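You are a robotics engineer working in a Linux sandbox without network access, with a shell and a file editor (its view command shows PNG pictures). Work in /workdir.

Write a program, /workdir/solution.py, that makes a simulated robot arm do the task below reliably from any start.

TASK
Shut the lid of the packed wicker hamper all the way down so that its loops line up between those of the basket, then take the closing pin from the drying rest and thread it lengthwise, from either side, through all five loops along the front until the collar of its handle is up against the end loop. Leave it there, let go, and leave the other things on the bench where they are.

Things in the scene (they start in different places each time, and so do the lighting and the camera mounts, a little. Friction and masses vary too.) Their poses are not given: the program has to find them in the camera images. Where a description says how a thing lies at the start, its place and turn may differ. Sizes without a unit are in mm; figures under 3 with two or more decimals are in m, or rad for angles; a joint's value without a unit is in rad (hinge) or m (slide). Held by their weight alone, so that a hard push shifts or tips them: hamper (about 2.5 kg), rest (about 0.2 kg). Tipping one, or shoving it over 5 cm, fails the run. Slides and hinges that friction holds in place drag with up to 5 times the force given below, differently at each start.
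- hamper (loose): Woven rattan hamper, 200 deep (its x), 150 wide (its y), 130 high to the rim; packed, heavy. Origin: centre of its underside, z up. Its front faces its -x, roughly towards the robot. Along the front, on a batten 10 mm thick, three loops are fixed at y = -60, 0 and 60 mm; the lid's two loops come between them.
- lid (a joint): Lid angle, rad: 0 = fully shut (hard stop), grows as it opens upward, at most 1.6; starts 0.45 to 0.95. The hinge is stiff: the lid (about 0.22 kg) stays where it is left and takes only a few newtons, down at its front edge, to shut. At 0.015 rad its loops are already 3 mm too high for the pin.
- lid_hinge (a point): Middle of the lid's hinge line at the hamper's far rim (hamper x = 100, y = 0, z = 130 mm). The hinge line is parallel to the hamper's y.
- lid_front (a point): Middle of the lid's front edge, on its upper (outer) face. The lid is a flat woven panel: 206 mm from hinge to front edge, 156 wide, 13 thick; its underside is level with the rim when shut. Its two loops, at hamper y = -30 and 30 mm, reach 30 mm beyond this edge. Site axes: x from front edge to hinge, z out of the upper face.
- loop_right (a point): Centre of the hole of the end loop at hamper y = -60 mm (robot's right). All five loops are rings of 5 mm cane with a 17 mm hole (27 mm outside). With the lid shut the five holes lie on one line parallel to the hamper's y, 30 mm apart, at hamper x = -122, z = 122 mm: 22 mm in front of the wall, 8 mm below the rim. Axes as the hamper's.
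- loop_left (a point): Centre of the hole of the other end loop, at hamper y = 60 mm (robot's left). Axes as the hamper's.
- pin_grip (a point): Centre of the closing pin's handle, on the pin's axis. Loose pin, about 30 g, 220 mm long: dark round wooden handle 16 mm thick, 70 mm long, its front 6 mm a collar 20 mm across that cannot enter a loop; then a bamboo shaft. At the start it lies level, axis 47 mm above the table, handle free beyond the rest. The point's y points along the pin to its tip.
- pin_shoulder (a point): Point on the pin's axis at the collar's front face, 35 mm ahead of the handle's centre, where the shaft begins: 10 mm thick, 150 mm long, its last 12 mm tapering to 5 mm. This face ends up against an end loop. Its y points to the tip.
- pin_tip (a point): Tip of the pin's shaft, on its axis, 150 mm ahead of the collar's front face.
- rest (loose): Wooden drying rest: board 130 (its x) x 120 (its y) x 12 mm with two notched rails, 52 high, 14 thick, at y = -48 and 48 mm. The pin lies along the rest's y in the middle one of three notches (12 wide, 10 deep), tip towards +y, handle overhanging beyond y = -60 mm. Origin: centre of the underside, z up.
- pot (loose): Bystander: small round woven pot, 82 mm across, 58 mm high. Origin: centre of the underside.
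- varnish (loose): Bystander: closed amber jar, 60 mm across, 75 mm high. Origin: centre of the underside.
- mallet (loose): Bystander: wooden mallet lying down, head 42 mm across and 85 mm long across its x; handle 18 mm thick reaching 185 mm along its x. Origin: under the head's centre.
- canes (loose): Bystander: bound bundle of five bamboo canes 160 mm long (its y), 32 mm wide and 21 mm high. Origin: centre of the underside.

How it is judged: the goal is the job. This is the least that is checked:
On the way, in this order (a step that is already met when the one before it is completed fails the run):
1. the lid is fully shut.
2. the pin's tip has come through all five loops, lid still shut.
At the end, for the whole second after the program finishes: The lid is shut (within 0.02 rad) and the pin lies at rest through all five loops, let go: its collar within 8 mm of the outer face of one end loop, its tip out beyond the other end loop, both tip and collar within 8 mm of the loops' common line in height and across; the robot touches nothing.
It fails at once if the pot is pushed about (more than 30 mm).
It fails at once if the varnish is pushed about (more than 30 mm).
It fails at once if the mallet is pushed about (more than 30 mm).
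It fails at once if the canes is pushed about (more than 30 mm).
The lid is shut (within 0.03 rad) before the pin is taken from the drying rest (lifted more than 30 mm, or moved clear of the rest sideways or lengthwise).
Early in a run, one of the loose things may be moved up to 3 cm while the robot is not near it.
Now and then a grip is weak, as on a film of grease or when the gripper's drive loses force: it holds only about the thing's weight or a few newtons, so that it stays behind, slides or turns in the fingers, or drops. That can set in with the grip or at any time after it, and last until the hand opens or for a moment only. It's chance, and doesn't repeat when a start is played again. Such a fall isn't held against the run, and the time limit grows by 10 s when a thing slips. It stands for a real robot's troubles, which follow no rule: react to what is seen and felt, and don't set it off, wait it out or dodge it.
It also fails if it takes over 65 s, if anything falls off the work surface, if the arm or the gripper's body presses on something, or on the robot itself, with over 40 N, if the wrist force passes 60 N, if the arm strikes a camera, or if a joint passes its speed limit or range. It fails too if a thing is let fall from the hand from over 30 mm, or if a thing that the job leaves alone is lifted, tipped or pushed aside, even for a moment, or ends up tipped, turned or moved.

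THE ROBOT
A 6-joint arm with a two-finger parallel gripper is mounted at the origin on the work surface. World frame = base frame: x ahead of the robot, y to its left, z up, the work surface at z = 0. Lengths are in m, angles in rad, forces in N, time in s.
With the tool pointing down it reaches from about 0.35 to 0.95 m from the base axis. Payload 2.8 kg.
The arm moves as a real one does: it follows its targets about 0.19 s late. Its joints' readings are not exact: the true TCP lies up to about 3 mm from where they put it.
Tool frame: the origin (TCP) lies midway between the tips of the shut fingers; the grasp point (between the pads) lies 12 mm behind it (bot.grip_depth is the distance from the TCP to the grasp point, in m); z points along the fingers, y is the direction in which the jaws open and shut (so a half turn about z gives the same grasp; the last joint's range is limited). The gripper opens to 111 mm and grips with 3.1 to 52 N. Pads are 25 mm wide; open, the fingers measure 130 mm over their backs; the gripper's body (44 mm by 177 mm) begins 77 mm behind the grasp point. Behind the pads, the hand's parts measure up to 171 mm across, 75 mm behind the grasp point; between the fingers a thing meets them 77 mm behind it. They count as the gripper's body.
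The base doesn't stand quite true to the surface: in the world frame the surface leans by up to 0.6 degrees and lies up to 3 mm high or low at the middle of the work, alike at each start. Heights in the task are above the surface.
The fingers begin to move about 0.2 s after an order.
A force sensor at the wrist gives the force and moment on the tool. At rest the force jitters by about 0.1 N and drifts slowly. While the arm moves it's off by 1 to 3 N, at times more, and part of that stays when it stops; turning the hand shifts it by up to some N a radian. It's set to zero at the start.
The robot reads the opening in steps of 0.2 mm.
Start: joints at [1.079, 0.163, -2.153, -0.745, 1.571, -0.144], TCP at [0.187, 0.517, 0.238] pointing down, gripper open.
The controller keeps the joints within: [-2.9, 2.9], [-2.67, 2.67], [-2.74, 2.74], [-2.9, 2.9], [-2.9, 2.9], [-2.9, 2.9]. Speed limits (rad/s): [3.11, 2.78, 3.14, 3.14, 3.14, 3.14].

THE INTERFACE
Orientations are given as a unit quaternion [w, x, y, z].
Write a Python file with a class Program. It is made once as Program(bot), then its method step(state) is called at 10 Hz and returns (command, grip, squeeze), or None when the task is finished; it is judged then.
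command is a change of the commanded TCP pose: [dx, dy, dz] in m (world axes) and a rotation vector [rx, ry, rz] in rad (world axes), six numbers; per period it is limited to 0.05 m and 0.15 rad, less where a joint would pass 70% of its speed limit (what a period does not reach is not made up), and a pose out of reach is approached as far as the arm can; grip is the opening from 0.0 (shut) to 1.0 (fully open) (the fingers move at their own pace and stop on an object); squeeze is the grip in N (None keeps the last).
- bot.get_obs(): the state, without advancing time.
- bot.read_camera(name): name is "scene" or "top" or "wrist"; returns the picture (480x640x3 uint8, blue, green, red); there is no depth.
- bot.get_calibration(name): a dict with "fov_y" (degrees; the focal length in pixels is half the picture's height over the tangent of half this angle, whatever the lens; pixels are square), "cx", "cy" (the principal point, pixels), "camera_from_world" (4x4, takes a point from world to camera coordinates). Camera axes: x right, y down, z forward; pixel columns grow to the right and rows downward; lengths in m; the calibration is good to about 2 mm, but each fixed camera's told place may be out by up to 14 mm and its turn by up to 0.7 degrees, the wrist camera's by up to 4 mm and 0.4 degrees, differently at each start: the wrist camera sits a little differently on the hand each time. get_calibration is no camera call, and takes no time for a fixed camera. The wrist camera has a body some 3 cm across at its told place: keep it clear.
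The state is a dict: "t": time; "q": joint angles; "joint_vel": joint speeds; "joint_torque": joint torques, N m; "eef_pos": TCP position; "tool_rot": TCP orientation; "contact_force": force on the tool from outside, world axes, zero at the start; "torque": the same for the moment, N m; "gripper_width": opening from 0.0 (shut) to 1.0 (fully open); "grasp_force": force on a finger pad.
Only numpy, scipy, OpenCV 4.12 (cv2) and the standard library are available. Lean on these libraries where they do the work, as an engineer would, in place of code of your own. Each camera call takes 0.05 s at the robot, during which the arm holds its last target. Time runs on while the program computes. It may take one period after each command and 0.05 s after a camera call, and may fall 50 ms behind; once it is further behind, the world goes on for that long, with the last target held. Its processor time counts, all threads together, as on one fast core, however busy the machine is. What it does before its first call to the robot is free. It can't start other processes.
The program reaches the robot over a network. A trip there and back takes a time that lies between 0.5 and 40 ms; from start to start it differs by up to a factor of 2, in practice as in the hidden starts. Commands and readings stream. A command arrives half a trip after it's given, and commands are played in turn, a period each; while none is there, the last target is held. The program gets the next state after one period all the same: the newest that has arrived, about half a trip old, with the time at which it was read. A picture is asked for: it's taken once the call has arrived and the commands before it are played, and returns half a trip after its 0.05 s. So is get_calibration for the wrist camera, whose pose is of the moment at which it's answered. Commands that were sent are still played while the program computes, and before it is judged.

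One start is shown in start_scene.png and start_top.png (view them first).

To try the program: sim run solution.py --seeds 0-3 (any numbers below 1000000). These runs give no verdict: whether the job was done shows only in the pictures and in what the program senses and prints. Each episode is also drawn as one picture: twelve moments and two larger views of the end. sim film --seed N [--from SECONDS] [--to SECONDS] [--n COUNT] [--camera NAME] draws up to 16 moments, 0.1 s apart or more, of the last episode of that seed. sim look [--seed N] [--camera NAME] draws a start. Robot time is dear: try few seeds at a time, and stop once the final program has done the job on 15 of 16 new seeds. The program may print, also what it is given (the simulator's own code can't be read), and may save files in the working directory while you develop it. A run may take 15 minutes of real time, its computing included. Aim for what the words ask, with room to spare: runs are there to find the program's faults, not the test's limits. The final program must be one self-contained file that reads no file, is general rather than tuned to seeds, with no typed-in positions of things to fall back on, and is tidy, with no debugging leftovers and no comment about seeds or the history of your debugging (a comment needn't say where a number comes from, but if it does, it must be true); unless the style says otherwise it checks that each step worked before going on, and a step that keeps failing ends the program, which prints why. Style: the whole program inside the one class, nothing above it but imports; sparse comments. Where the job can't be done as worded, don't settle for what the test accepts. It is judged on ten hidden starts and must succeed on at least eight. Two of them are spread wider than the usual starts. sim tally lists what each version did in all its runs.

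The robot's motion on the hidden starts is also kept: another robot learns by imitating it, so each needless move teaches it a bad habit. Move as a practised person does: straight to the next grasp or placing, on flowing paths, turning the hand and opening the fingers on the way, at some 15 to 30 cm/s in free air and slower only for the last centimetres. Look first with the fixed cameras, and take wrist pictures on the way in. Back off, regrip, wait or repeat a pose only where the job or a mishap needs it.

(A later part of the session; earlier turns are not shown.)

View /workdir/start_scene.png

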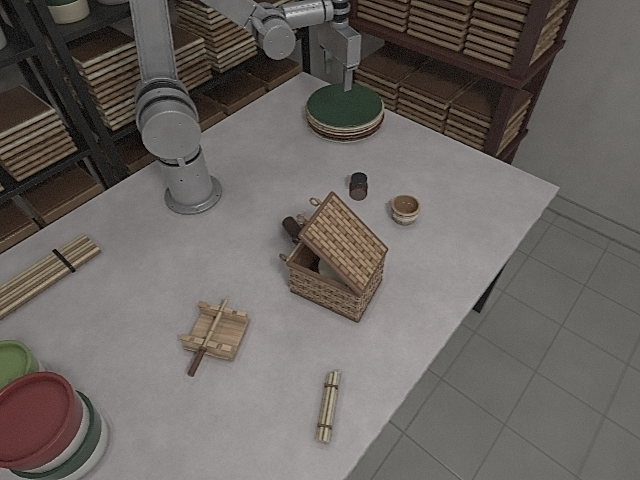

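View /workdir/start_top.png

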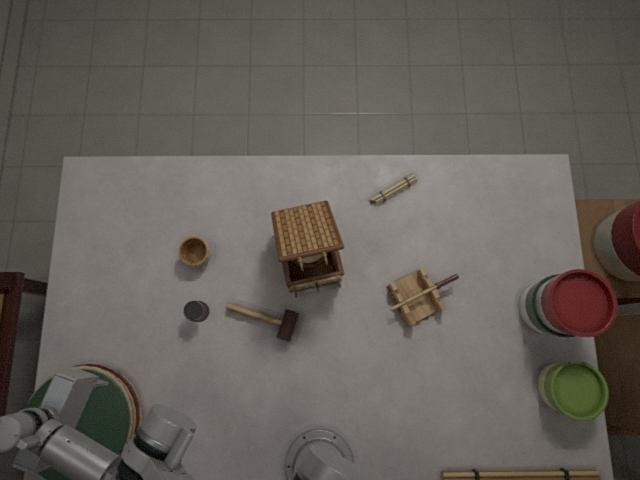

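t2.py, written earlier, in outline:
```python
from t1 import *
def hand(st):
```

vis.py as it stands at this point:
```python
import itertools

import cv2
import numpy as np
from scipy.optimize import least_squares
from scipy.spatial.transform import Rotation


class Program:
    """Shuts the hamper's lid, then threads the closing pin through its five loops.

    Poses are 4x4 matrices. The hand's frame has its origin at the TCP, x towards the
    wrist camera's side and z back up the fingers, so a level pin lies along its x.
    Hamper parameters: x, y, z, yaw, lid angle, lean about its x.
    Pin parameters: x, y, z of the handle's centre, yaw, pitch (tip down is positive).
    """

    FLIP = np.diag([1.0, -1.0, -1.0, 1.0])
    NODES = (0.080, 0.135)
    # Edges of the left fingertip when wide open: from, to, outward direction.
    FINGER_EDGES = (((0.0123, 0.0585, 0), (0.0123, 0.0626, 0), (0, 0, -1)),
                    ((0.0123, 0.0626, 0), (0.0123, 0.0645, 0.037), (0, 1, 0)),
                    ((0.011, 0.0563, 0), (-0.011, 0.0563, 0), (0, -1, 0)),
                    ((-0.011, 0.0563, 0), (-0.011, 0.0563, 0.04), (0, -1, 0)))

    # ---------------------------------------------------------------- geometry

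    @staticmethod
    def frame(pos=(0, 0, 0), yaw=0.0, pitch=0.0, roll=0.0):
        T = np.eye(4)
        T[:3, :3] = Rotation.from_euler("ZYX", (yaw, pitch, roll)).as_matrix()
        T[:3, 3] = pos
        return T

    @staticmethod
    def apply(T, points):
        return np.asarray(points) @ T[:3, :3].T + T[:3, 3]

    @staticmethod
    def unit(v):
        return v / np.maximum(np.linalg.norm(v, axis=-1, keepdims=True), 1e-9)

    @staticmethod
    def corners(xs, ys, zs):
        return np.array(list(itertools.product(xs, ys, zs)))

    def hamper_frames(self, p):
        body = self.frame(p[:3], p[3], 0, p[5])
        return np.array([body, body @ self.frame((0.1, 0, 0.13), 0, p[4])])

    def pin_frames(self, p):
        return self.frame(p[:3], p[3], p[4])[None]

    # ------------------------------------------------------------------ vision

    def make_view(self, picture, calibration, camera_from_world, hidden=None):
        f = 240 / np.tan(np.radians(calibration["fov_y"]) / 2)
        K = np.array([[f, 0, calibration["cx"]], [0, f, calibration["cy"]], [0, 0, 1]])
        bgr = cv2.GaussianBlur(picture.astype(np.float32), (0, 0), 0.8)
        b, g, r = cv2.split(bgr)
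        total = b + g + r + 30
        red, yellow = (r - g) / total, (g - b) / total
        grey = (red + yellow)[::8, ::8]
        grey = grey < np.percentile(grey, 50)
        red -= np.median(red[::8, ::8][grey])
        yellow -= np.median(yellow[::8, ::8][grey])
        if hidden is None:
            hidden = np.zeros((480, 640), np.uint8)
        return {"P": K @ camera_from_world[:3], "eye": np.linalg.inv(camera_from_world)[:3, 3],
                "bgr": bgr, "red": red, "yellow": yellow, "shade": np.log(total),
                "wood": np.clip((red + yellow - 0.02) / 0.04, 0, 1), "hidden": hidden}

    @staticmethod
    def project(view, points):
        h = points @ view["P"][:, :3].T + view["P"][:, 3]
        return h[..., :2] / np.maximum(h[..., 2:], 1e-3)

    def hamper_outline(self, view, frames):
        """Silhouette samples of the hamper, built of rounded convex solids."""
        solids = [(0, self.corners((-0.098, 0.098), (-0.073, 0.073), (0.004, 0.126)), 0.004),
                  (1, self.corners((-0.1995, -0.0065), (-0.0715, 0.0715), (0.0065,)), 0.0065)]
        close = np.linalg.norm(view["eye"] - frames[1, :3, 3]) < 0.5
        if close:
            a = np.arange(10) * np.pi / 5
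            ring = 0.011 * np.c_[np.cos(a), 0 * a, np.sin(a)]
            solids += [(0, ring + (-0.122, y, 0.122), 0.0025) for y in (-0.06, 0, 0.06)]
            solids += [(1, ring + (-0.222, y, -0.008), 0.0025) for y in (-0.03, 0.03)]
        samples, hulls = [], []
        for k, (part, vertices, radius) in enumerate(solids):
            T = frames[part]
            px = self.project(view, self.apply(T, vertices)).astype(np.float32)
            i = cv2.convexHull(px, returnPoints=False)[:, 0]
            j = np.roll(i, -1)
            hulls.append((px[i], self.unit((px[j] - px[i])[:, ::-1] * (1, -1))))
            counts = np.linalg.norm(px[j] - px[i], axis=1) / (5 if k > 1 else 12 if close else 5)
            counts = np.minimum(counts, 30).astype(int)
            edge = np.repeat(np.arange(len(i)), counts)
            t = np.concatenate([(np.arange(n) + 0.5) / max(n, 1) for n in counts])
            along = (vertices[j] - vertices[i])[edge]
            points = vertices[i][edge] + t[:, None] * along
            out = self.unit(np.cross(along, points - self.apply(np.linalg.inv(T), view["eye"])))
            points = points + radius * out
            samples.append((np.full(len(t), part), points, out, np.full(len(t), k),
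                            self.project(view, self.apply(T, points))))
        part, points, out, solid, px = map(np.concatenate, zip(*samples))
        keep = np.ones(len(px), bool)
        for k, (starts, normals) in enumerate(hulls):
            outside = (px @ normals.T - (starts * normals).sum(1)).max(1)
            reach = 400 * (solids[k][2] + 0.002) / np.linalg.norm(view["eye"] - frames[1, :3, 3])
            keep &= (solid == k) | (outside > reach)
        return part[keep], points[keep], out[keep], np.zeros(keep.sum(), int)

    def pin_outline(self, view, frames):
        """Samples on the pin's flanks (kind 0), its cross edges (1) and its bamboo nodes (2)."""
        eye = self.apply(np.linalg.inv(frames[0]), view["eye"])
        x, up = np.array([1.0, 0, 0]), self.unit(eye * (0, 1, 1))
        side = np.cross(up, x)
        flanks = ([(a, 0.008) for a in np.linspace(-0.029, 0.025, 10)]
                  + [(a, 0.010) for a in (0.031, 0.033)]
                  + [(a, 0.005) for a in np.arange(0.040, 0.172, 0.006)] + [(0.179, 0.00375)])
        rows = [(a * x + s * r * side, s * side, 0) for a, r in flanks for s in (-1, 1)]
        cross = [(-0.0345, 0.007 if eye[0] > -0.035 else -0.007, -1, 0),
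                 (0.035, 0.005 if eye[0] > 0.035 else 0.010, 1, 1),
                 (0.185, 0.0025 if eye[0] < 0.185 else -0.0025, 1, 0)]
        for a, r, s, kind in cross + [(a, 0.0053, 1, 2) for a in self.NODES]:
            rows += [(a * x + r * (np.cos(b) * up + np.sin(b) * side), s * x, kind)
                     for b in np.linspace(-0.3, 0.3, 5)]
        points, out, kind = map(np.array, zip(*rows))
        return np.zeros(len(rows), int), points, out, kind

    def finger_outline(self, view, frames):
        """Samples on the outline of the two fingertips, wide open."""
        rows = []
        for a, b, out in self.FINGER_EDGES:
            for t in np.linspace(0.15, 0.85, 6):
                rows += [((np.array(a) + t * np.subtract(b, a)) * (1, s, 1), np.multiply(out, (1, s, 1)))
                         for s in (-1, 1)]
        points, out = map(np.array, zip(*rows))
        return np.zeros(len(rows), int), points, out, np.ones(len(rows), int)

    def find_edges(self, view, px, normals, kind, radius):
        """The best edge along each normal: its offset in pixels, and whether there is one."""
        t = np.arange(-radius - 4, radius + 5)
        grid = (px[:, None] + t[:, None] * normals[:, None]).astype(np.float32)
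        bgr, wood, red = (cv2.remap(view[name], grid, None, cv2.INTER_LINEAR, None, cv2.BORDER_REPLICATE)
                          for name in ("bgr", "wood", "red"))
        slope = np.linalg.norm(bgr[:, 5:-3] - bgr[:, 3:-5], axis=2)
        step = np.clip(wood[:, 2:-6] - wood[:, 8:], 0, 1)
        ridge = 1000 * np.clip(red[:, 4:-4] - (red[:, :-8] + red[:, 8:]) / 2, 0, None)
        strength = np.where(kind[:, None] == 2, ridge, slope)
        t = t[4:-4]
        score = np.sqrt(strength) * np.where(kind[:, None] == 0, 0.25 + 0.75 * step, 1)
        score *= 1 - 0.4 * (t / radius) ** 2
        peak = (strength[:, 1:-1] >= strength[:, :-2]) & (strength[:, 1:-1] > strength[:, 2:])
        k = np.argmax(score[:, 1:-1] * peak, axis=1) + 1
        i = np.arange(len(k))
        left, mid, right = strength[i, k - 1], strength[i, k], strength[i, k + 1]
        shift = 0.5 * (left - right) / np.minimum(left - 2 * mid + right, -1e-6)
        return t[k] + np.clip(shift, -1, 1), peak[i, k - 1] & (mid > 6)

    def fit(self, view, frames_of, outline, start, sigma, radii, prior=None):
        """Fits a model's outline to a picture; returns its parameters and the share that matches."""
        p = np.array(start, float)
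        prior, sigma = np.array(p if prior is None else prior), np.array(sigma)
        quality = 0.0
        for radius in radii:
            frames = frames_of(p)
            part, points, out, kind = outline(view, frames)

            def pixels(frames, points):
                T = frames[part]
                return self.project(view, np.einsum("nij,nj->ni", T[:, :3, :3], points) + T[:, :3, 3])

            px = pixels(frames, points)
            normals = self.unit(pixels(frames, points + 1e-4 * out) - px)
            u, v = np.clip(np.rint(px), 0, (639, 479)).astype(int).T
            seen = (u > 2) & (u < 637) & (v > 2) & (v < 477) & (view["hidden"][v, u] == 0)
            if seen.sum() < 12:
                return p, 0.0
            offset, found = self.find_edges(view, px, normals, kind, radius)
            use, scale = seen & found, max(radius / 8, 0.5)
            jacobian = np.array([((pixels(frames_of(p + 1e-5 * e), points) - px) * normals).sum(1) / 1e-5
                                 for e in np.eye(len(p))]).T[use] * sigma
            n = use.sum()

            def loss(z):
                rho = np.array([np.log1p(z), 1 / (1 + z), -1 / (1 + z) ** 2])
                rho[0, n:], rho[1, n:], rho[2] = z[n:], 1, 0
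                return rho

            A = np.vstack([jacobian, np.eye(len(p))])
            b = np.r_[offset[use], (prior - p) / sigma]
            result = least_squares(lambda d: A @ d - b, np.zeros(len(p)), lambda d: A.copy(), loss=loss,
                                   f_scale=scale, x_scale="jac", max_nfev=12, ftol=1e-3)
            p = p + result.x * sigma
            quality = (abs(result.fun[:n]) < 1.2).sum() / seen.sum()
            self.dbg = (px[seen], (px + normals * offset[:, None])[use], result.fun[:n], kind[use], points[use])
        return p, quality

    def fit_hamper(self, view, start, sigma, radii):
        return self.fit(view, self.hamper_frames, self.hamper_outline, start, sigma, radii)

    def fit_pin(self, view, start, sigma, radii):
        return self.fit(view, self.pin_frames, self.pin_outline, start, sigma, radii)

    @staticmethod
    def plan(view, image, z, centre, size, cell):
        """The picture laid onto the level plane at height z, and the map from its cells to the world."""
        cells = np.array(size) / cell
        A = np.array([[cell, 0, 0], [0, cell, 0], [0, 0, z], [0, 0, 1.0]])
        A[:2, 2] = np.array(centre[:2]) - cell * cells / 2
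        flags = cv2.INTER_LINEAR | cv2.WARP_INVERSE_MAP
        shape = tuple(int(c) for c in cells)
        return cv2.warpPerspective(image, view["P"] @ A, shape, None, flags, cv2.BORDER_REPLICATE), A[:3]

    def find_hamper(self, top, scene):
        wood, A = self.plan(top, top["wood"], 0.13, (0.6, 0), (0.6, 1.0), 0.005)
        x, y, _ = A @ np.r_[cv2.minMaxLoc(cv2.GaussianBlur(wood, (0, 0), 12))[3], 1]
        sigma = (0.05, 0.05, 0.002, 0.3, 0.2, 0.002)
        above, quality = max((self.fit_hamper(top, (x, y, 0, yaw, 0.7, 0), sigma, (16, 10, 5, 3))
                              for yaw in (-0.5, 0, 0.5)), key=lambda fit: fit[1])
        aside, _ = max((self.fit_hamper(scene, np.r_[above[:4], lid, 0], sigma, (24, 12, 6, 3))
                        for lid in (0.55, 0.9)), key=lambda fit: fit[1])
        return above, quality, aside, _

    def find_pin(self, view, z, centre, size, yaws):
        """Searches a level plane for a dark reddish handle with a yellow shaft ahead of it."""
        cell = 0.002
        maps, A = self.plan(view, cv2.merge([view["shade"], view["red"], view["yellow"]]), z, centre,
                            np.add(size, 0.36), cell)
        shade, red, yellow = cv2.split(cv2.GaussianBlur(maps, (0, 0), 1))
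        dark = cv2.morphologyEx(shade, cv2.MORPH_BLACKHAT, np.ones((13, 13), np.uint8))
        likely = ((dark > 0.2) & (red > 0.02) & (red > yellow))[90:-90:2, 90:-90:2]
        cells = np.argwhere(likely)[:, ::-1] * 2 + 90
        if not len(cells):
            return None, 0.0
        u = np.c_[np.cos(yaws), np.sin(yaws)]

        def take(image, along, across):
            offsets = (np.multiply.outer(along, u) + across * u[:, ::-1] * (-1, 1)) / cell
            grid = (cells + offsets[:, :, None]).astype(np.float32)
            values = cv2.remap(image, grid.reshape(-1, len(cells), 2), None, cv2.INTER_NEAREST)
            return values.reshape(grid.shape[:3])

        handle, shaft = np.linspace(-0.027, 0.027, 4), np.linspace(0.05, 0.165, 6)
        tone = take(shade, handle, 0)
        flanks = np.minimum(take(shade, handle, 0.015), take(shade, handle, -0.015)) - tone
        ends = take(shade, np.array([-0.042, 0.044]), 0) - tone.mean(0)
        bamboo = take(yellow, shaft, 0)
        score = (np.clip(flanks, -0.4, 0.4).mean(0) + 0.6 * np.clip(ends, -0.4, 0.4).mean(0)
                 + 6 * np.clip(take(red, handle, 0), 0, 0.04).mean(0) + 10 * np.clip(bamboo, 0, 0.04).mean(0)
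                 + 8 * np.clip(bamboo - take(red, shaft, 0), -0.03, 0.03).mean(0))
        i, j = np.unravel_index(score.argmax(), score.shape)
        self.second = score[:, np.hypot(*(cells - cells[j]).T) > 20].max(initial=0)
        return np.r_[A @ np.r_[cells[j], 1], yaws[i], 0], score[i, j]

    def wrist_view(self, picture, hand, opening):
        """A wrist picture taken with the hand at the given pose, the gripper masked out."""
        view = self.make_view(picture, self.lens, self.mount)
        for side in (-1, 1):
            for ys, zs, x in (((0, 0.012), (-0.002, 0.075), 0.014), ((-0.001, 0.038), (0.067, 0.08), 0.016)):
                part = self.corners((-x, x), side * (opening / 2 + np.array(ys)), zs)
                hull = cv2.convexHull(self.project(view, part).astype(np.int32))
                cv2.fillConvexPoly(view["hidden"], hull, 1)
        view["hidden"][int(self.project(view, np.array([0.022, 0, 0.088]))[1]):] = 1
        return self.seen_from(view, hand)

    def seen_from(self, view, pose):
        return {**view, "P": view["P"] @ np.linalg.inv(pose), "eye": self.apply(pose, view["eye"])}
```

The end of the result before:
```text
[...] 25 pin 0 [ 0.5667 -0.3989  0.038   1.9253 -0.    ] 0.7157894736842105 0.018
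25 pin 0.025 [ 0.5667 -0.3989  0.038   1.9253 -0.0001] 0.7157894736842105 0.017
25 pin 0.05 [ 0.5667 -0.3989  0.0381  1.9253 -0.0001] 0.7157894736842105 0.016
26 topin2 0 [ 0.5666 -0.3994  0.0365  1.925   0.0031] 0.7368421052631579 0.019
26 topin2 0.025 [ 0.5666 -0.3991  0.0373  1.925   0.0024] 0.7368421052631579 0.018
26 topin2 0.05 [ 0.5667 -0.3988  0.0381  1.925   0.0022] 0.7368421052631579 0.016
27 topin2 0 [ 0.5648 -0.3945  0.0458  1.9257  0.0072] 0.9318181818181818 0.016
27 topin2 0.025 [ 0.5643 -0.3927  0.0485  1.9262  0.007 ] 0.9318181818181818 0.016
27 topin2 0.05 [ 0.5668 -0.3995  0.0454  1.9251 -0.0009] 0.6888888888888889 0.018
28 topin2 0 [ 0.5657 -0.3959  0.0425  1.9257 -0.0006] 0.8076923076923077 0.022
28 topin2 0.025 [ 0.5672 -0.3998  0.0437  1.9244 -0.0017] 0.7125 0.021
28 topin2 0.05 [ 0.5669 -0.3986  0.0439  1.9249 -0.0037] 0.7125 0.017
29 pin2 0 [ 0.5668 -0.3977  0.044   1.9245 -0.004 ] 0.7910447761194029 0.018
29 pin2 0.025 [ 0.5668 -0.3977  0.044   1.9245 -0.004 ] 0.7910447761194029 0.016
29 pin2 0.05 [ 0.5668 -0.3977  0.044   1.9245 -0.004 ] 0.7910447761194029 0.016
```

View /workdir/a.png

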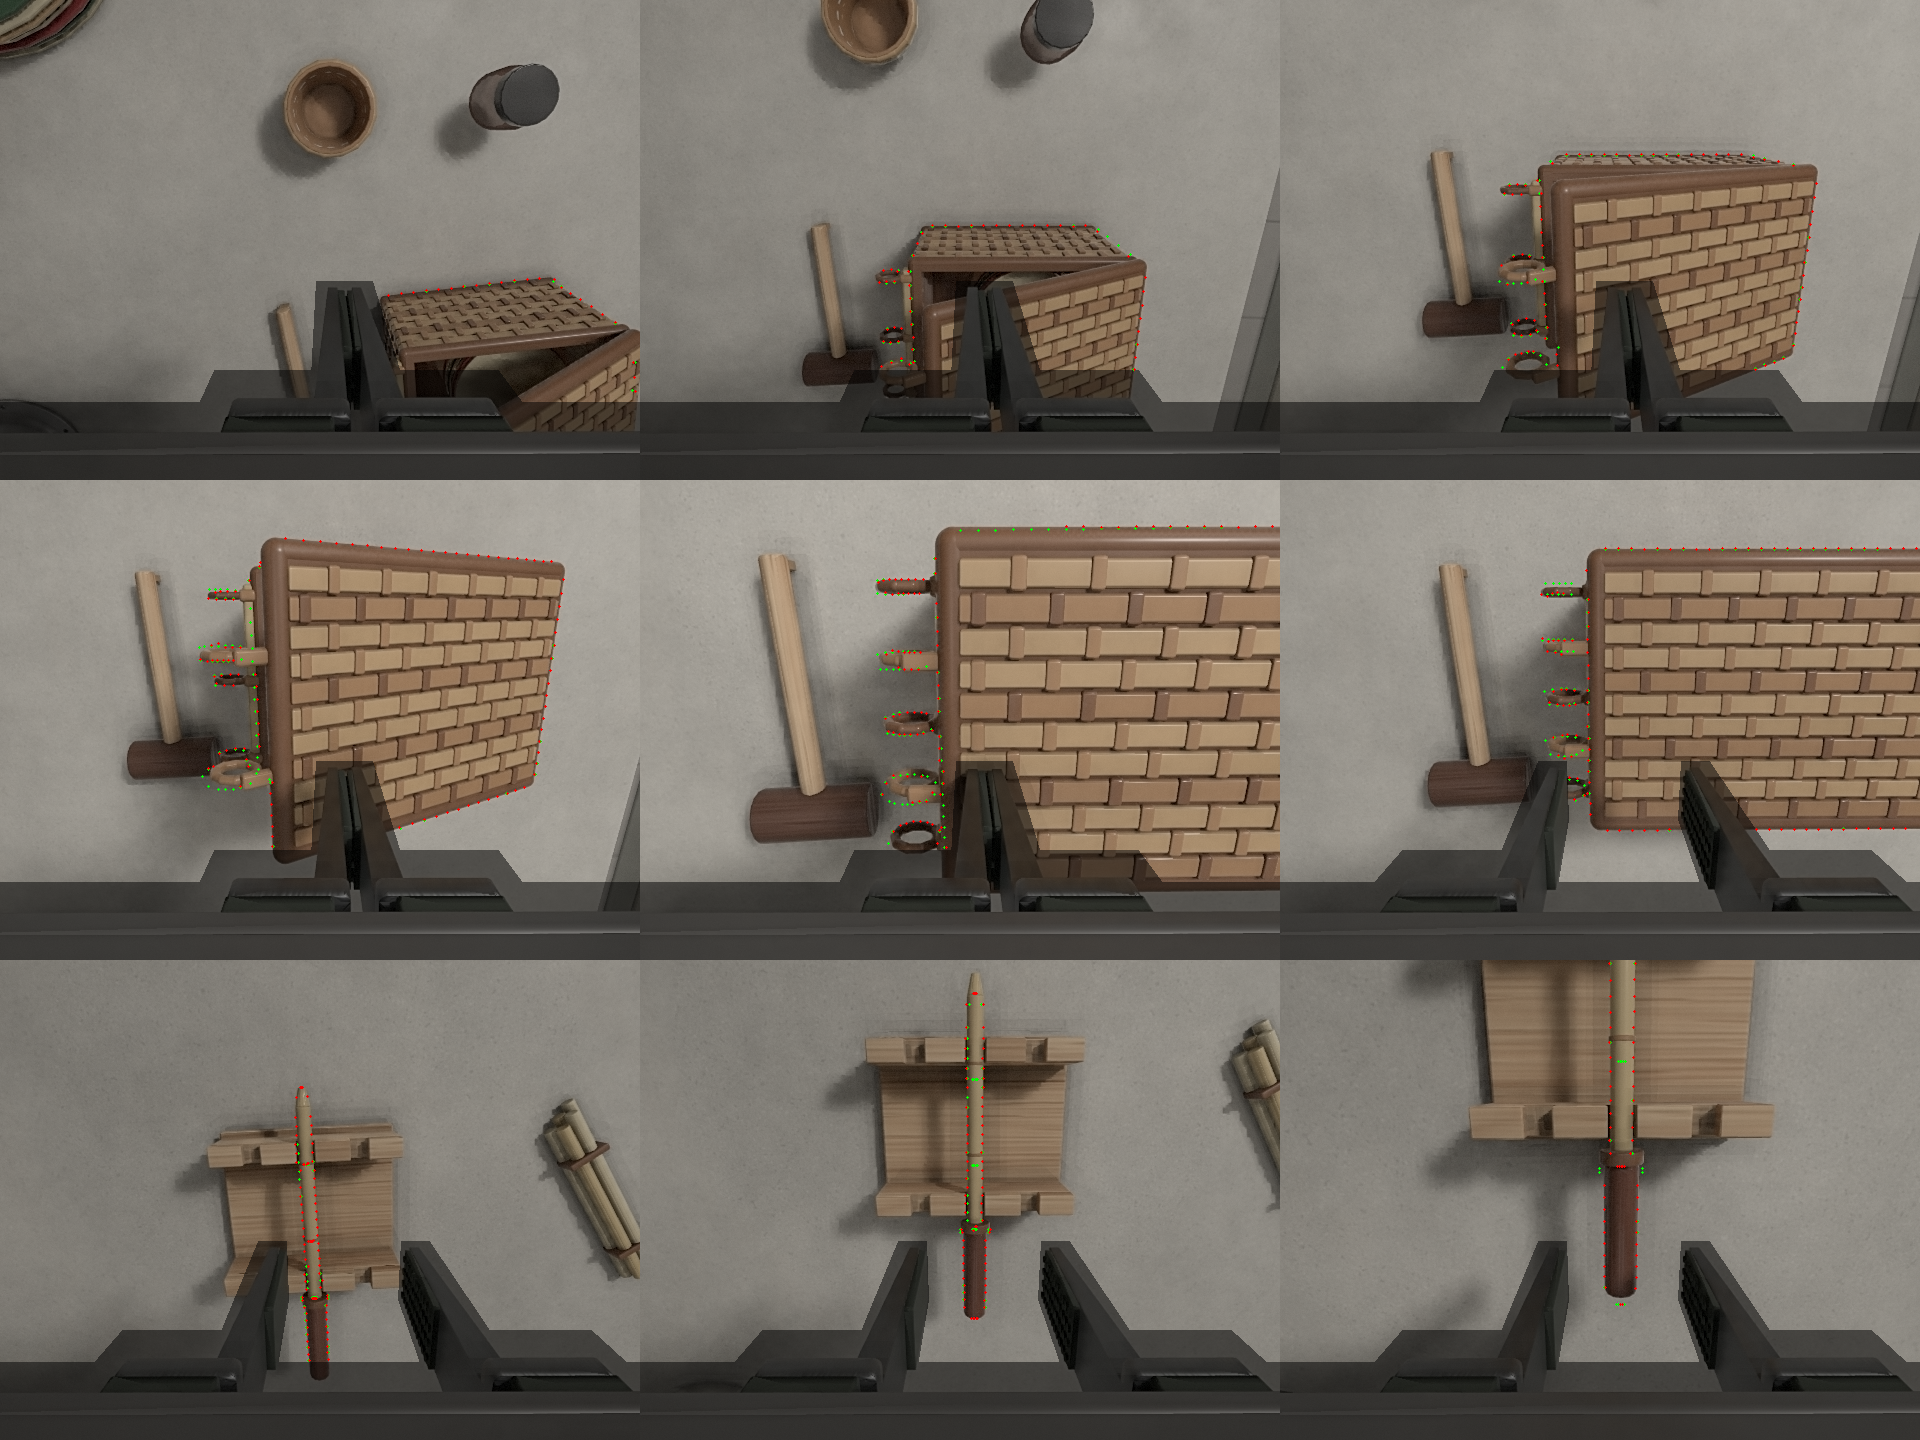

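```bash
cd /workdir; cat > t3.py <<'E'
from t2 import *
from scipy.ndimage import gaussian_filter
log,pics,info=pickle.load(open('data/ex_0.118.pk','rb'))
def line(im,cols,r0,r1):
    g=np.linalg.norm(np.gradient(gaussian_filter(im.astype(float),(1,2,0)),axis=0),axis=2);o=[]
    for c in cols:
        k=r0+g[r0:r1,c].argmax();l,m,r=g[k-1:k+2,c];o.append(k+.5*(l-r)/(l-2*m+r))
    return np.array(o)
for i in (0,1,3,5):
    im=pickle.load(open(f'data/s{i}.pk','rb'))['wrist'][0];c=np.array([200,240,280,320,360,400,440,480]);print(line(im,c,405,445).round(2))
im=pics[9][1];c=np.r_[10:210:30,530:640:30];print(c,line(im,c,425,440).round(2))
c=np.arange(320,640,30);print(line(pics[14][1],c,38,54).round(2))
c=np.arange(320,640,30);print(line(pics[16][1],c,60,74).round(2))
for i in (1,5):
  im=pickle.load(open(f'data/s{i}.pk','rb'))['top'][0];c=np.arange(90,530,40);y=line(im,c,125,185);print((y-np.polyval(np.polyfit(c,y,1),c)).round(2))
s.lens=info['cal'];C=info['mount']@s.FLIP;T=[]
for i in range(8):
    d=pickle.load(open(f'data/s{i}.pk','rb'));cal=d['wrist'][1]
    (p,q),v=calib(d['wrist'][0],cal,cal['camera_from_world']@hand(d['st']));im=draw(d['wrist'][0],3);T.append(np.hstack([im[800:1250,450:690],im[800:1250,1350:1590]]))
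cv2.imwrite('a.png',np.vstack([np.hstack(T[:4]),np.hstack(T[4:])]))
E
python3 t3.py
```

View /workdir/a.png

```text
[440.51 440.22 440.19 440.12 439.71 439.34 439.08 416.6 ]
[435.61 428.34 422.2  436.89 437.19 437.49 437.76 438.18]
[435.81 435.42 435.45 435.33 435.32 435.27 435.15 435.02]
[409.05 409.21 409.25 429.73 429.69 429.63 429.59 429.56]
[ 10  40  70 100 130 160 190 530 560 590 620] [433.37 433.17 433.08 433.26 433.03 431.39 432.21 431.02 431.03 431.66 430.84]
[46.43 46.45 46.45 46.4  46.44 46.44 46.44 46.46 46.46 46.52 46.45]
[68.42 68.5  68.53 68.49 68.42 68.33 68.4  68.41 68.42 68.37 68.31]
[ 0.01 -0.03  0.02 -0.   -0.01 -0.03  0.05  0.01  0.04 -0.02 -0.04]
[-0.01  0.03  0.1  -0.09 -0.06  0.02 -0.04 -0.    0.05 -0.01  0.02]
```

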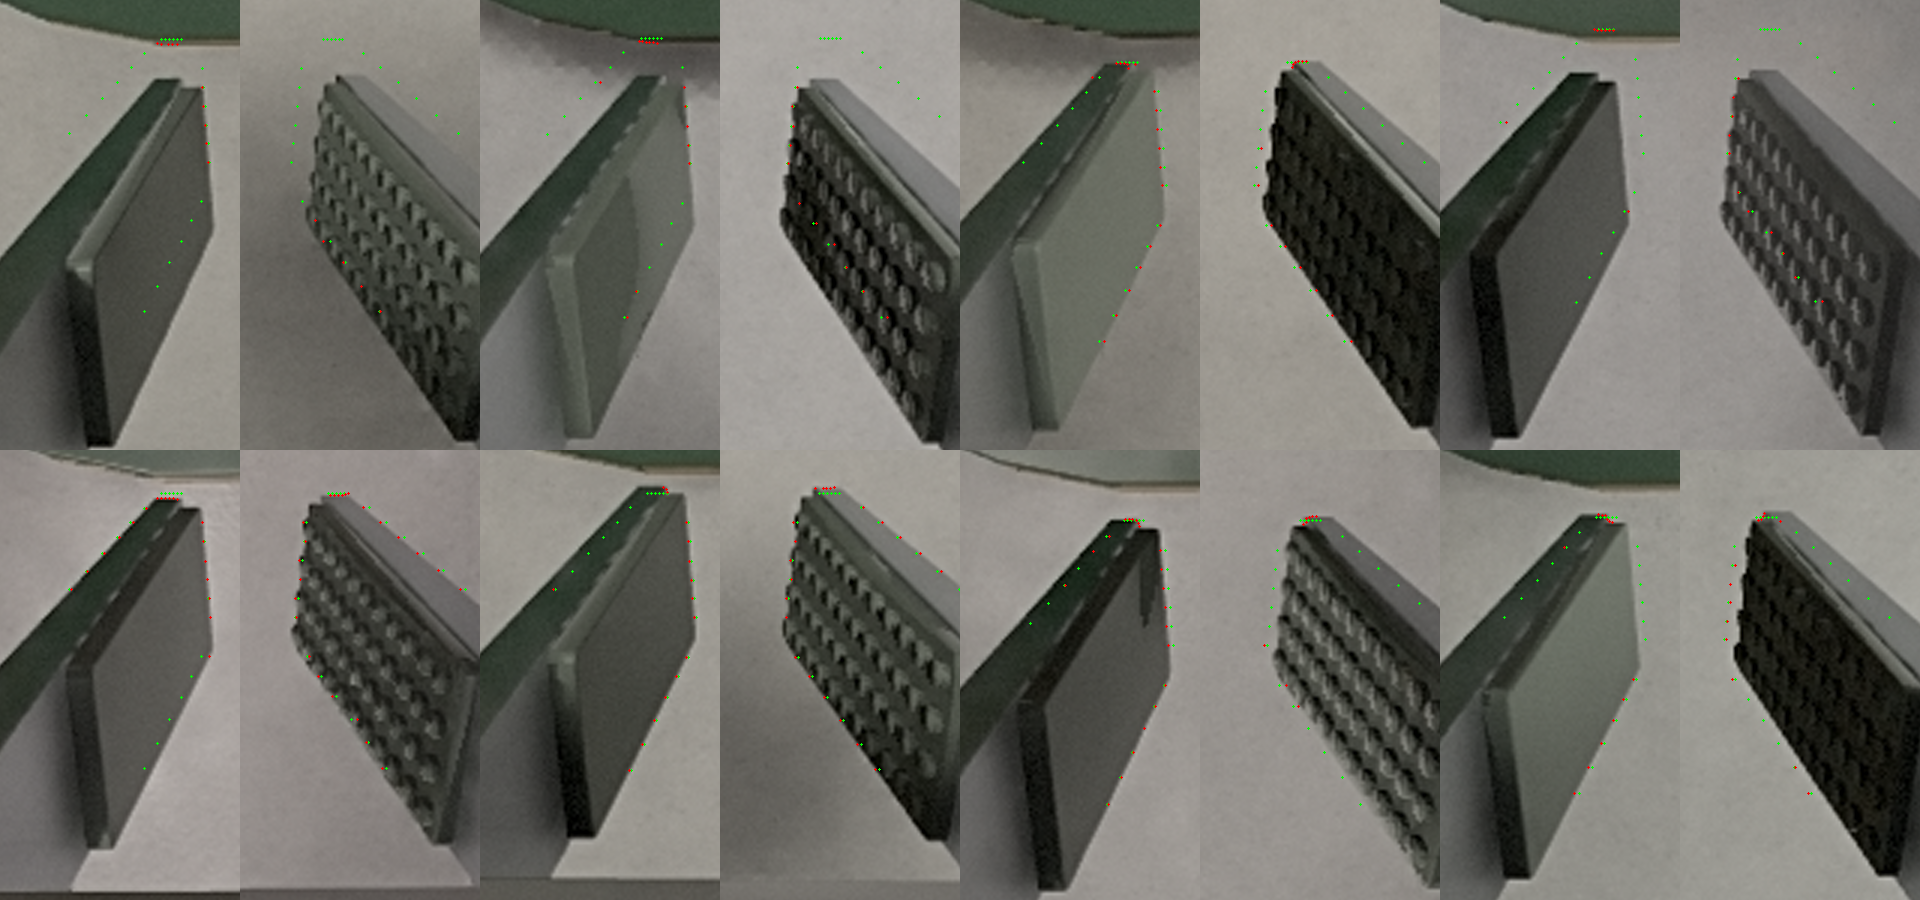

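```bash
cd /workdir; python3 - <<'E'
s=open('vis.py').read()
s=s.replace('''        bgr, wood, red = (cv2.remap(view[name], grid, None, cv2.INTER_LINEAR, None, cv2.BORDER_REPLICATE)
                          for name in ("bgr", "wood", "red"))''','''        bgr, wood, red, yellow, shade = (
            cv2.remap(view[name], grid, None, cv2.INTER_LINEAR, None, cv2.BORDER_REPLICATE)
            for name in ("bgr", "wood", "red", "yellow", "shade"))''')
s=s.replace('''        step = np.clip(wood[:, 2:-6] - wood[:, 8:], 0, 1)
''','''        inside = np.choose(kind[:, None], (wood, (red - yellow) / 0.04, 0 * red, -shade / 0.2))
        step = np.clip(inside[:, 2:-6] - inside[:, 8:], 0, 1)
''')
s=s.replace("np.sqrt(strength) * np.where(kind[:, None] == 0, 0.25 + 0.75 * step, 1)","np.sqrt(strength) * (0.2 + step)")
s=s.replace("points, out, np.ones(len(rows), int)","points, out, np.full(len(rows), 3)")
s=s.replace("abs(result.fun[:n]) < 1.2","abs(result.fun[:n]) < 1")
s=s.replace('''        solids = [(0, self.corners((-0.098, 0.098), (-0.073, 0.073), (0.004, 0.126)), 0.004),
                  (1, self.corners((-0.1995, -0.0065), (-0.0715, 0.0715), (0.0065,)), 0.0065)]''','''        g=self.G
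        solids = [(0, np.r_[self.corners((-g[0], g[0]), (-g[1], g[1]), (0.004,)),self.corners((-g[7], g[7]), (-g[8], g[8]), (0.125,))], 0.004),
                  (1, self.corners((-g[2], -g[3]), (-g[4], g[4]), (g[5],)), 0.0065)]''').replace("ring = 0.011 *","ring = g[6] *").replace("    NODES","    G=np.array([.098,.073,.1995,.0065,.0715,.0065,.011,.098,.073])\n    NODES",1)
s+='''
    def calibrate_wrist(self, picture):
        """Corrects the wrist camera's told mount by where the open fingertips appear."""
        view = self.make_view(picture, self.lens, self.mount)
        _, points, out, _ = self.finger_outline(view, None)
        shifts = self.corners(*[np.linspace(-0.006, 0.006, 17)] * 3)
        inner, outer = (cv2.remap(view["shade"], self.project(view, shifts[:, None] + points + d * out)
                                  .astype(np.float32), None, cv2.INTER_LINEAR) for d in (-0.001, 0.001))
        start = shifts[np.clip(outer - inner, -0.15, 0.15).sum(1).argmax()]
        shift, quality = self.fit(view, lambda p: self.frame(p)[None], self.finger_outline, start,
                                  (0.003,) * 3, (3, 2))
        if quality > 0.5:
            self.mount = self.mount @ self.frame(shift)
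        return shift, quality
'''
open('vis.py','w').write(s)
E
cat > t4.py <<'E'
from t2 import *
O=[];T=[]
for i in range(8):
    d=pickle.load(open(f'data/s{i}.pk','rb'));s.lens=cal=d['wrist'][1];s.mount=cal['camera_from_world']@hand(d['st'])
    p,q=s.calibrate_wrist(d['wrist'][0]);print(p*1000,q,s.dbg[2].reshape(4,6,2).mean(1).ravel().round(1) if len(s.dbg[2])==48 else '');O.append(p)
    im=draw(d['wrist'][0],3);T.append(np.hstack([im[800:1250,450:690],im[800:1250,1350:1590]]))
print(np.mean(O,0)*1000)
cv2.imwrite('a.png',np.vstack([np.hstack(T[:4]),np.hstack(T[4:])]))
log,pics,info=pickle.load(open('data/ex_0.118.pk','rb'))
s.lens=info['cal'];s.mount=info['mount']@s.FLIP;s.calibrate_wrist(pics[0][1])
V={k:s.wrist_view(pics[k][1],hand(pics[k][3]),pics[k][3]['gripper_width']*.111) for k in (9,13,14,15,16,25,29)}
# shape: per-view pose, shared shape
def fr(p): return s.hamper_frames(p)
P={k:np.r_[.596,.1265,.002,.047,.5 if k<14 else 0,0] for k in (9,13,14,15,16)}
for it,rad in enumerate((10,8,6,4,3,3,3,2,2)):
    obs={}
    for k,p in P.items():
        v=V[k];F=fr(p);G0=s.G.copy()
        part,pts,out,kind=s.hamper_outline(v,F)
        W=lambda F,q:s.project(v,np.einsum('nij,nj->ni',F[part][:,:3,:3],q)+F[part][:,:3,3])
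        px=W(F,pts);N=s.unit(W(F,pts+1e-4*out)-px);off,ok=s.find_edges(v,px,N,kind,rad)
        u,w=np.clip(np.rint(px),0,(639,479)).astype(int).T;ok&=(v['hidden'][w,u]==0)&(u<636)&(w>2)
        c=pts-out*.004;D=np.zeros((len(pts),3,9))
        ring=np.where(part==0,pts[:,0]<-.108,pts[:,0]<-.21)
        b=(part==0)&~ring;l=(part==1)&~ring;hz=(c[:,2]-.004)/.121
        D[b,0,0]=(c[:,0]/.098*(1-hz))[b];D[b,1,1]=(c[:,1]/.073*(1-hz))[b];D[b,0,7]=(c[:,0]/.098*hz)[b];D[b,1,8]=(c[:,1]/.073*hz)[b]
        f=np.clip(-c[:,0]/.2,0,1);D[l,0,2]=-f[l];D[l,0,3]=-(1-f[l]);D[l,1,4]=np.clip(c[l,1]/.072,-1,1);D[l,2,5]=1
        rc=np.where(part[:,None]==0,[-.122,0,.122],[-.222,0,-.008]);D[ring,:,6]=s.unit((pts-rc)*[1,0,1])[ring]
        obs[k]=(part[ok],pts[ok],D[ok],(px+N*off[:,None])[ok],N[ok])
    def res(x):
        r=[]
        for j,(k,(part,pts,D,e,N)) in enumerate(obs.items()):
            p=x[9+6*j:15+6*j];F=fr(p)[part];q=pts+D@(x[:9]-G0)
            r+=[((s.project(V[k],np.einsum('nij,nj->ni',F[:,:3,:3],q)+F[:,:3,3])-e)*N).sum(1),[(p[4]-(0 if k>13 else x[9+4]))*1000,p[5]*100,(p[2]-x[9+12+2])*1000]]
        return np.concatenate(r+[(x[:9]-Program.G)*200])
    r=least_squares(res,np.r_[G0,np.concatenate(list(P.values()))],loss='cauchy',f_scale=max(.5,rad/4),x_scale=.001);x=r.x;s.G=x[:9]
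    for j,k in enumerate(P):P[k]=x[9+6*j:15+6*j]
print(s.G*1000,np.median(abs(r.fun)));T=[]
for k,p in P.items(): print(k,p,s.fit_hamper(V[k],p,(.02,.02,.01,.1,.02,.01),(6,3,2)));T.append(draw(pics[k][1],2)[:900,380:1180])
for k in (25,29):
    print(s.fit_pin(V[k],np.r_[.565,-.395,.047,1.925,0],(.005,.005,.004,.05,.01),(20,10,5,3)))
    print([(round(a*1000),round(r,1)) for (a,b,c),r,kd in zip(s.dbg[4],s.dbg[2],s.dbg[3]) if abs(b)<.001])
    T.append(draw(pics[k][1],2)[:900,480:880])
cv2.imwrite('b.png',np.vstack([np.hstack(T[:3]),np.hstack(T[3:])]))
E
python3 t4.py
```

View /workdir/a.png

View /workdir/b.png

```text
[-3.3152 -1.9545 -0.2505] 0.6458333333333334 
[-3.6472 -1.7163 -0.0535] 0.4791666666666667 
[-1.3557 -0.9456  0.6303] 0.7916666666666666 
[-2.9483  1.7537  0.0137] 0.75 
[-0.92   -1.1894 -4.3538] 0.4791666666666667 
[ 0.9004 -2.4116 -4.0288] 0.5625 
[-1.6616 -2.1316  2.1734] 0.75 
[-1.4308  0.0874  0.0264] 0.7291666666666666 
[-1.7973 -1.0635 -0.7304]
[ 96.4388  76.1995 201.4493   3.5222  74.2853   5.6364  10.2488 103.851   66.0892] 0.15263222904966225
9 [ 0.5985  0.1233  0.0043  0.0458  0.4984 -0.0179] (array([ 0.5984,  0.1233,  0.0046,  0.046 ,  0.4981, -0.0177]), np.float64(0.7916666666666666))
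13 [ 0.5982  0.1238  0.003   0.0439  0.4984 -0.0087] (array([ 0.5982,  0.1238,  0.003 ,  0.0436,  0.4988, -0.0089]), np.float64(0.8545454545454545))
14 [ 0.5979  0.1253  0.0036  0.0447 -0.0001 -0.0012] (array([ 0.5979,  0.1253,  0.0037,  0.0444, -0.0007, -0.0017]), np.float64(0.7716535433070866))
15 [ 0.5979  0.1256  0.0038  0.0432 -0.      0.0024] (array([ 0.5977,  0.1257,  0.0039,  0.0434, -0.001 ,  0.0033]), np.float64(0.8968253968253969))
16 [0.598  0.1251 0.0035 0.0439 0.0002 0.0002] (array([0.5978, 0.1252, 0.0033, 0.0439, 0.004 , 0.0006]), np.float64(0.925531914893617))
(array([ 0.5634, -0.3906,  0.0507,  1.9256,  0.012 ]), np.float64(0.8526315789473684))
[(-34, np.float64(-0.5)), (-34, np.float64(-0.6)), (35, np.float64(0.1)), (35, np.float64(0.0)), (35, np.float64(-0.0)), (185, np.float64(0.6)), (185, np.float64(0.7)), (185, np.float64(0.0)), (185, np.float64(0.1)), (185, np.float64(0.3)), (80, np.float64(-0.8)), (80, np.float64(-0.8)), (80, np.float64(-0.8)), (135, np.float64(-1.2)), (135, np.float64(-1.2)), (135, np.float64(-1.2))]
(array([ 0.5668, -0.3974,  0.0441,  1.9247, -0.0041]), np.float64(0.7878787878787878))
[(-34, np.float64(0.2)), (-34, np.float64(0.4)), (35, np.float64(0.2)), (35, np.float64(0.0)), (35, np.float64(-0.0))]
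```

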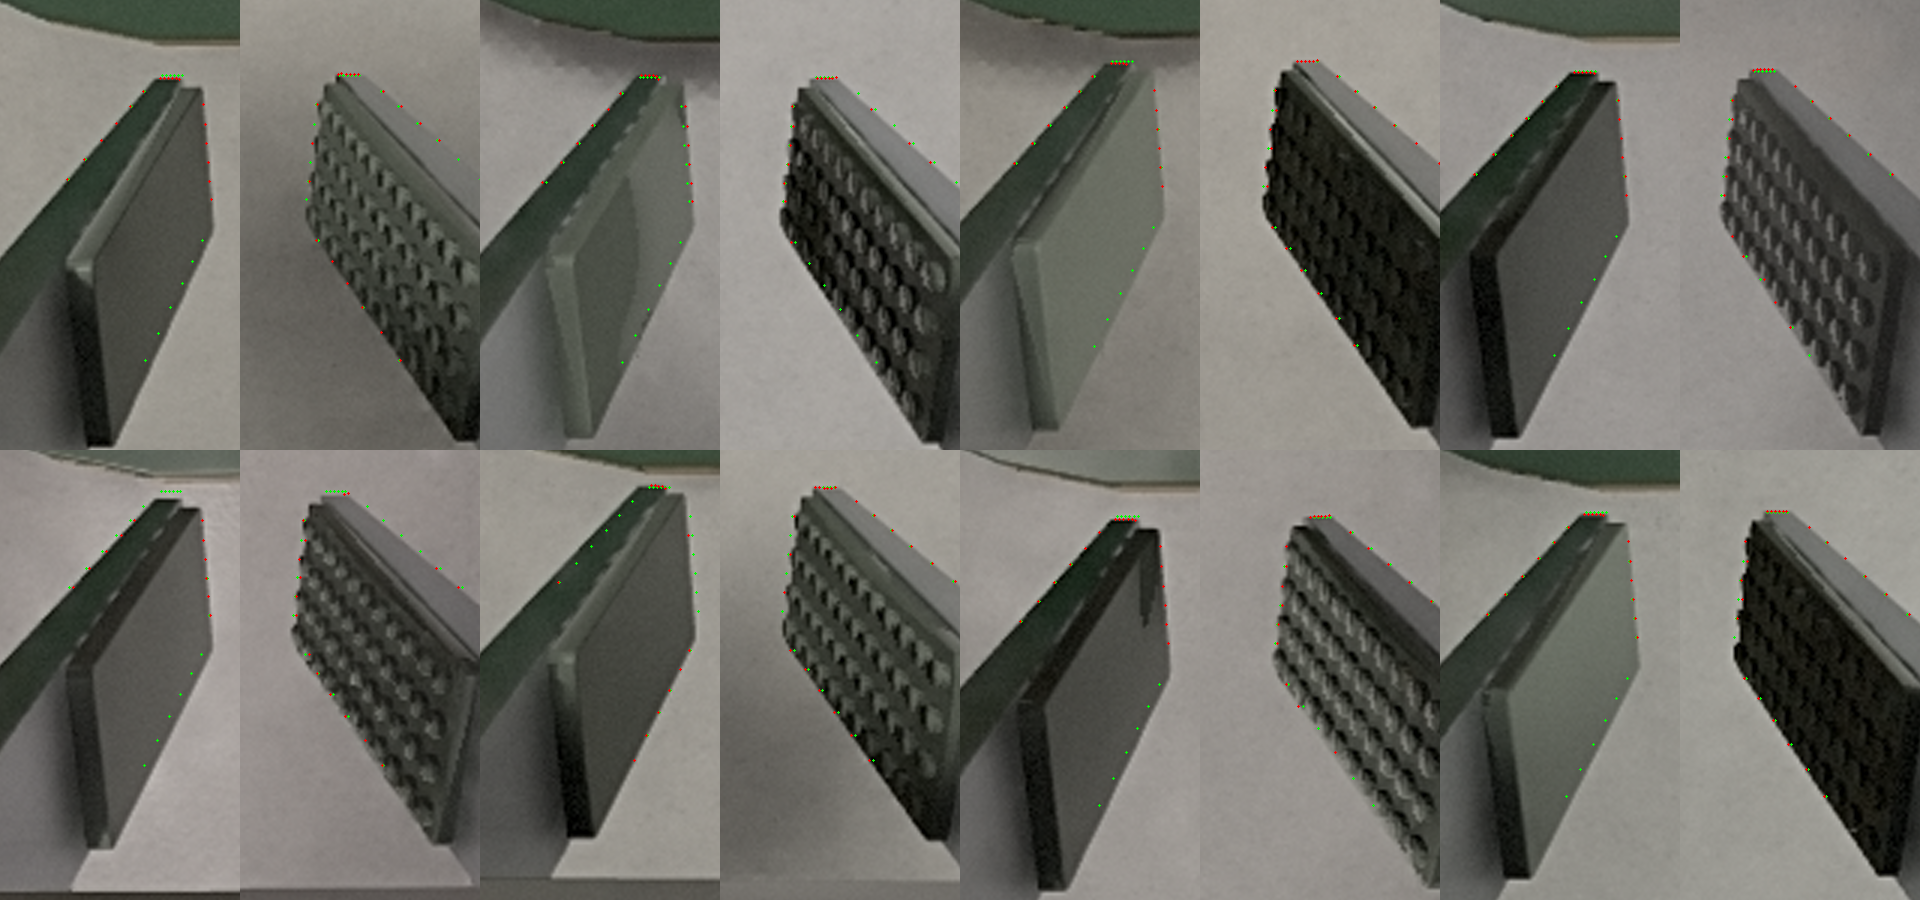

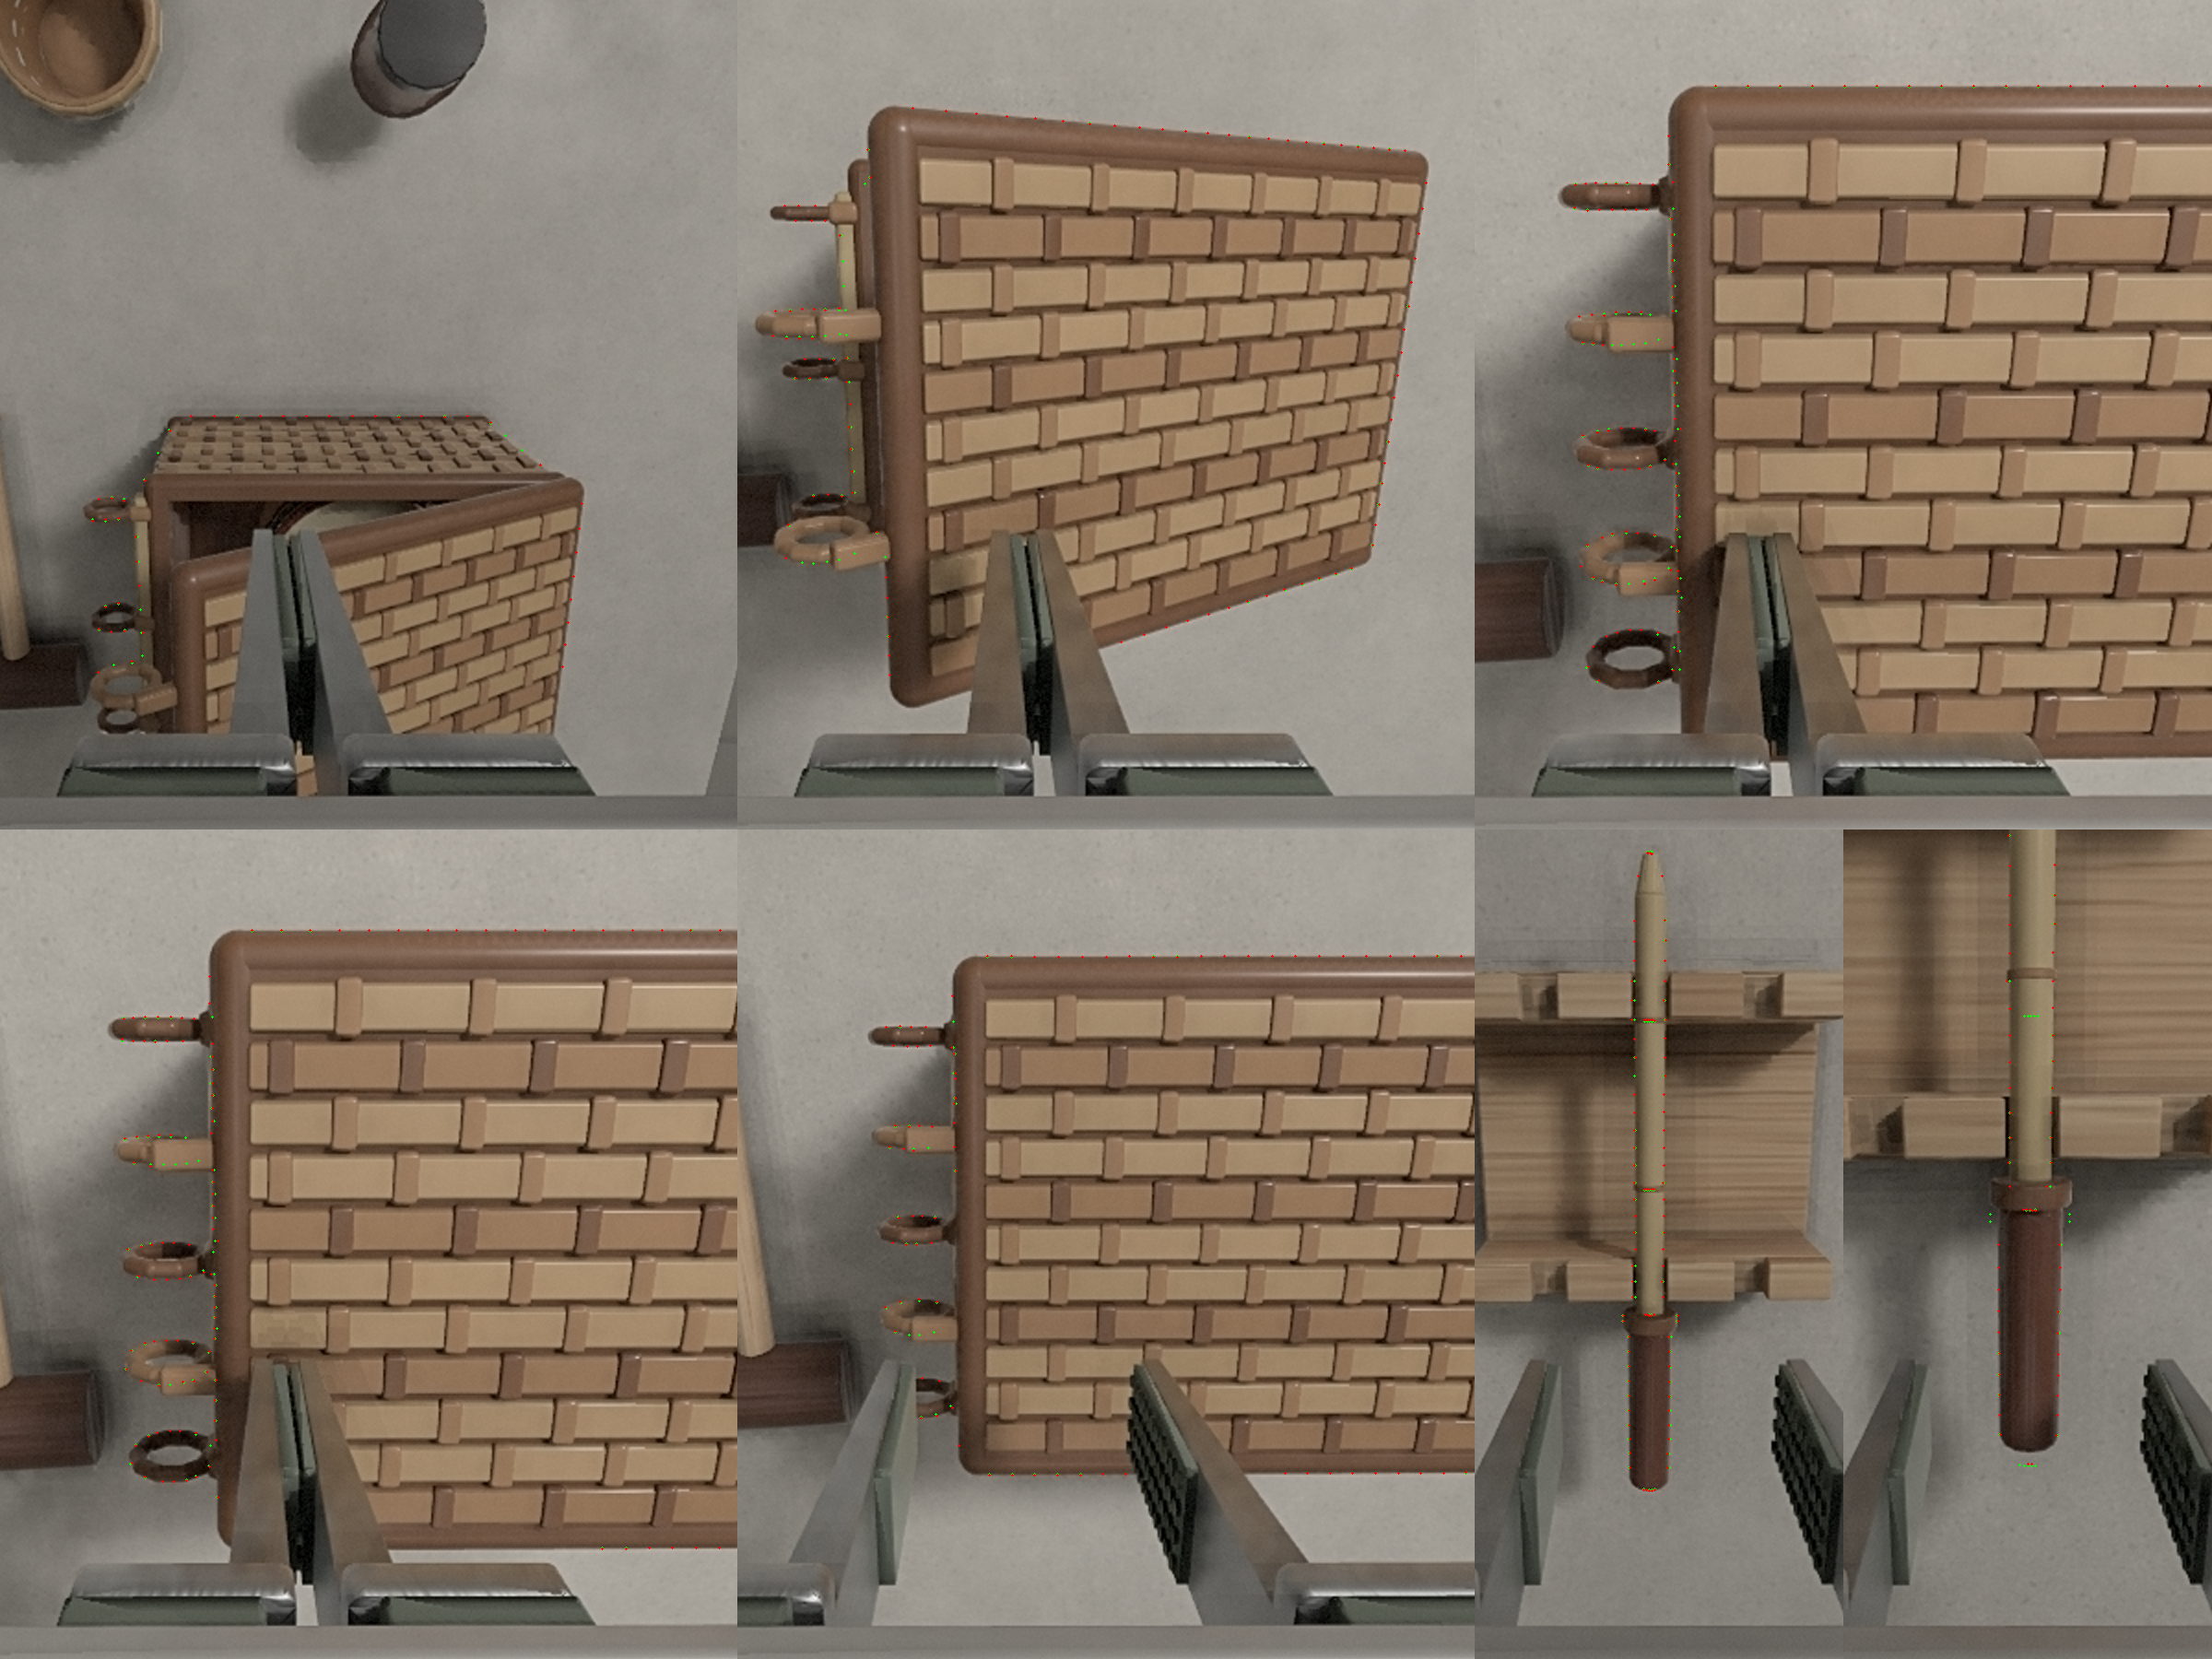

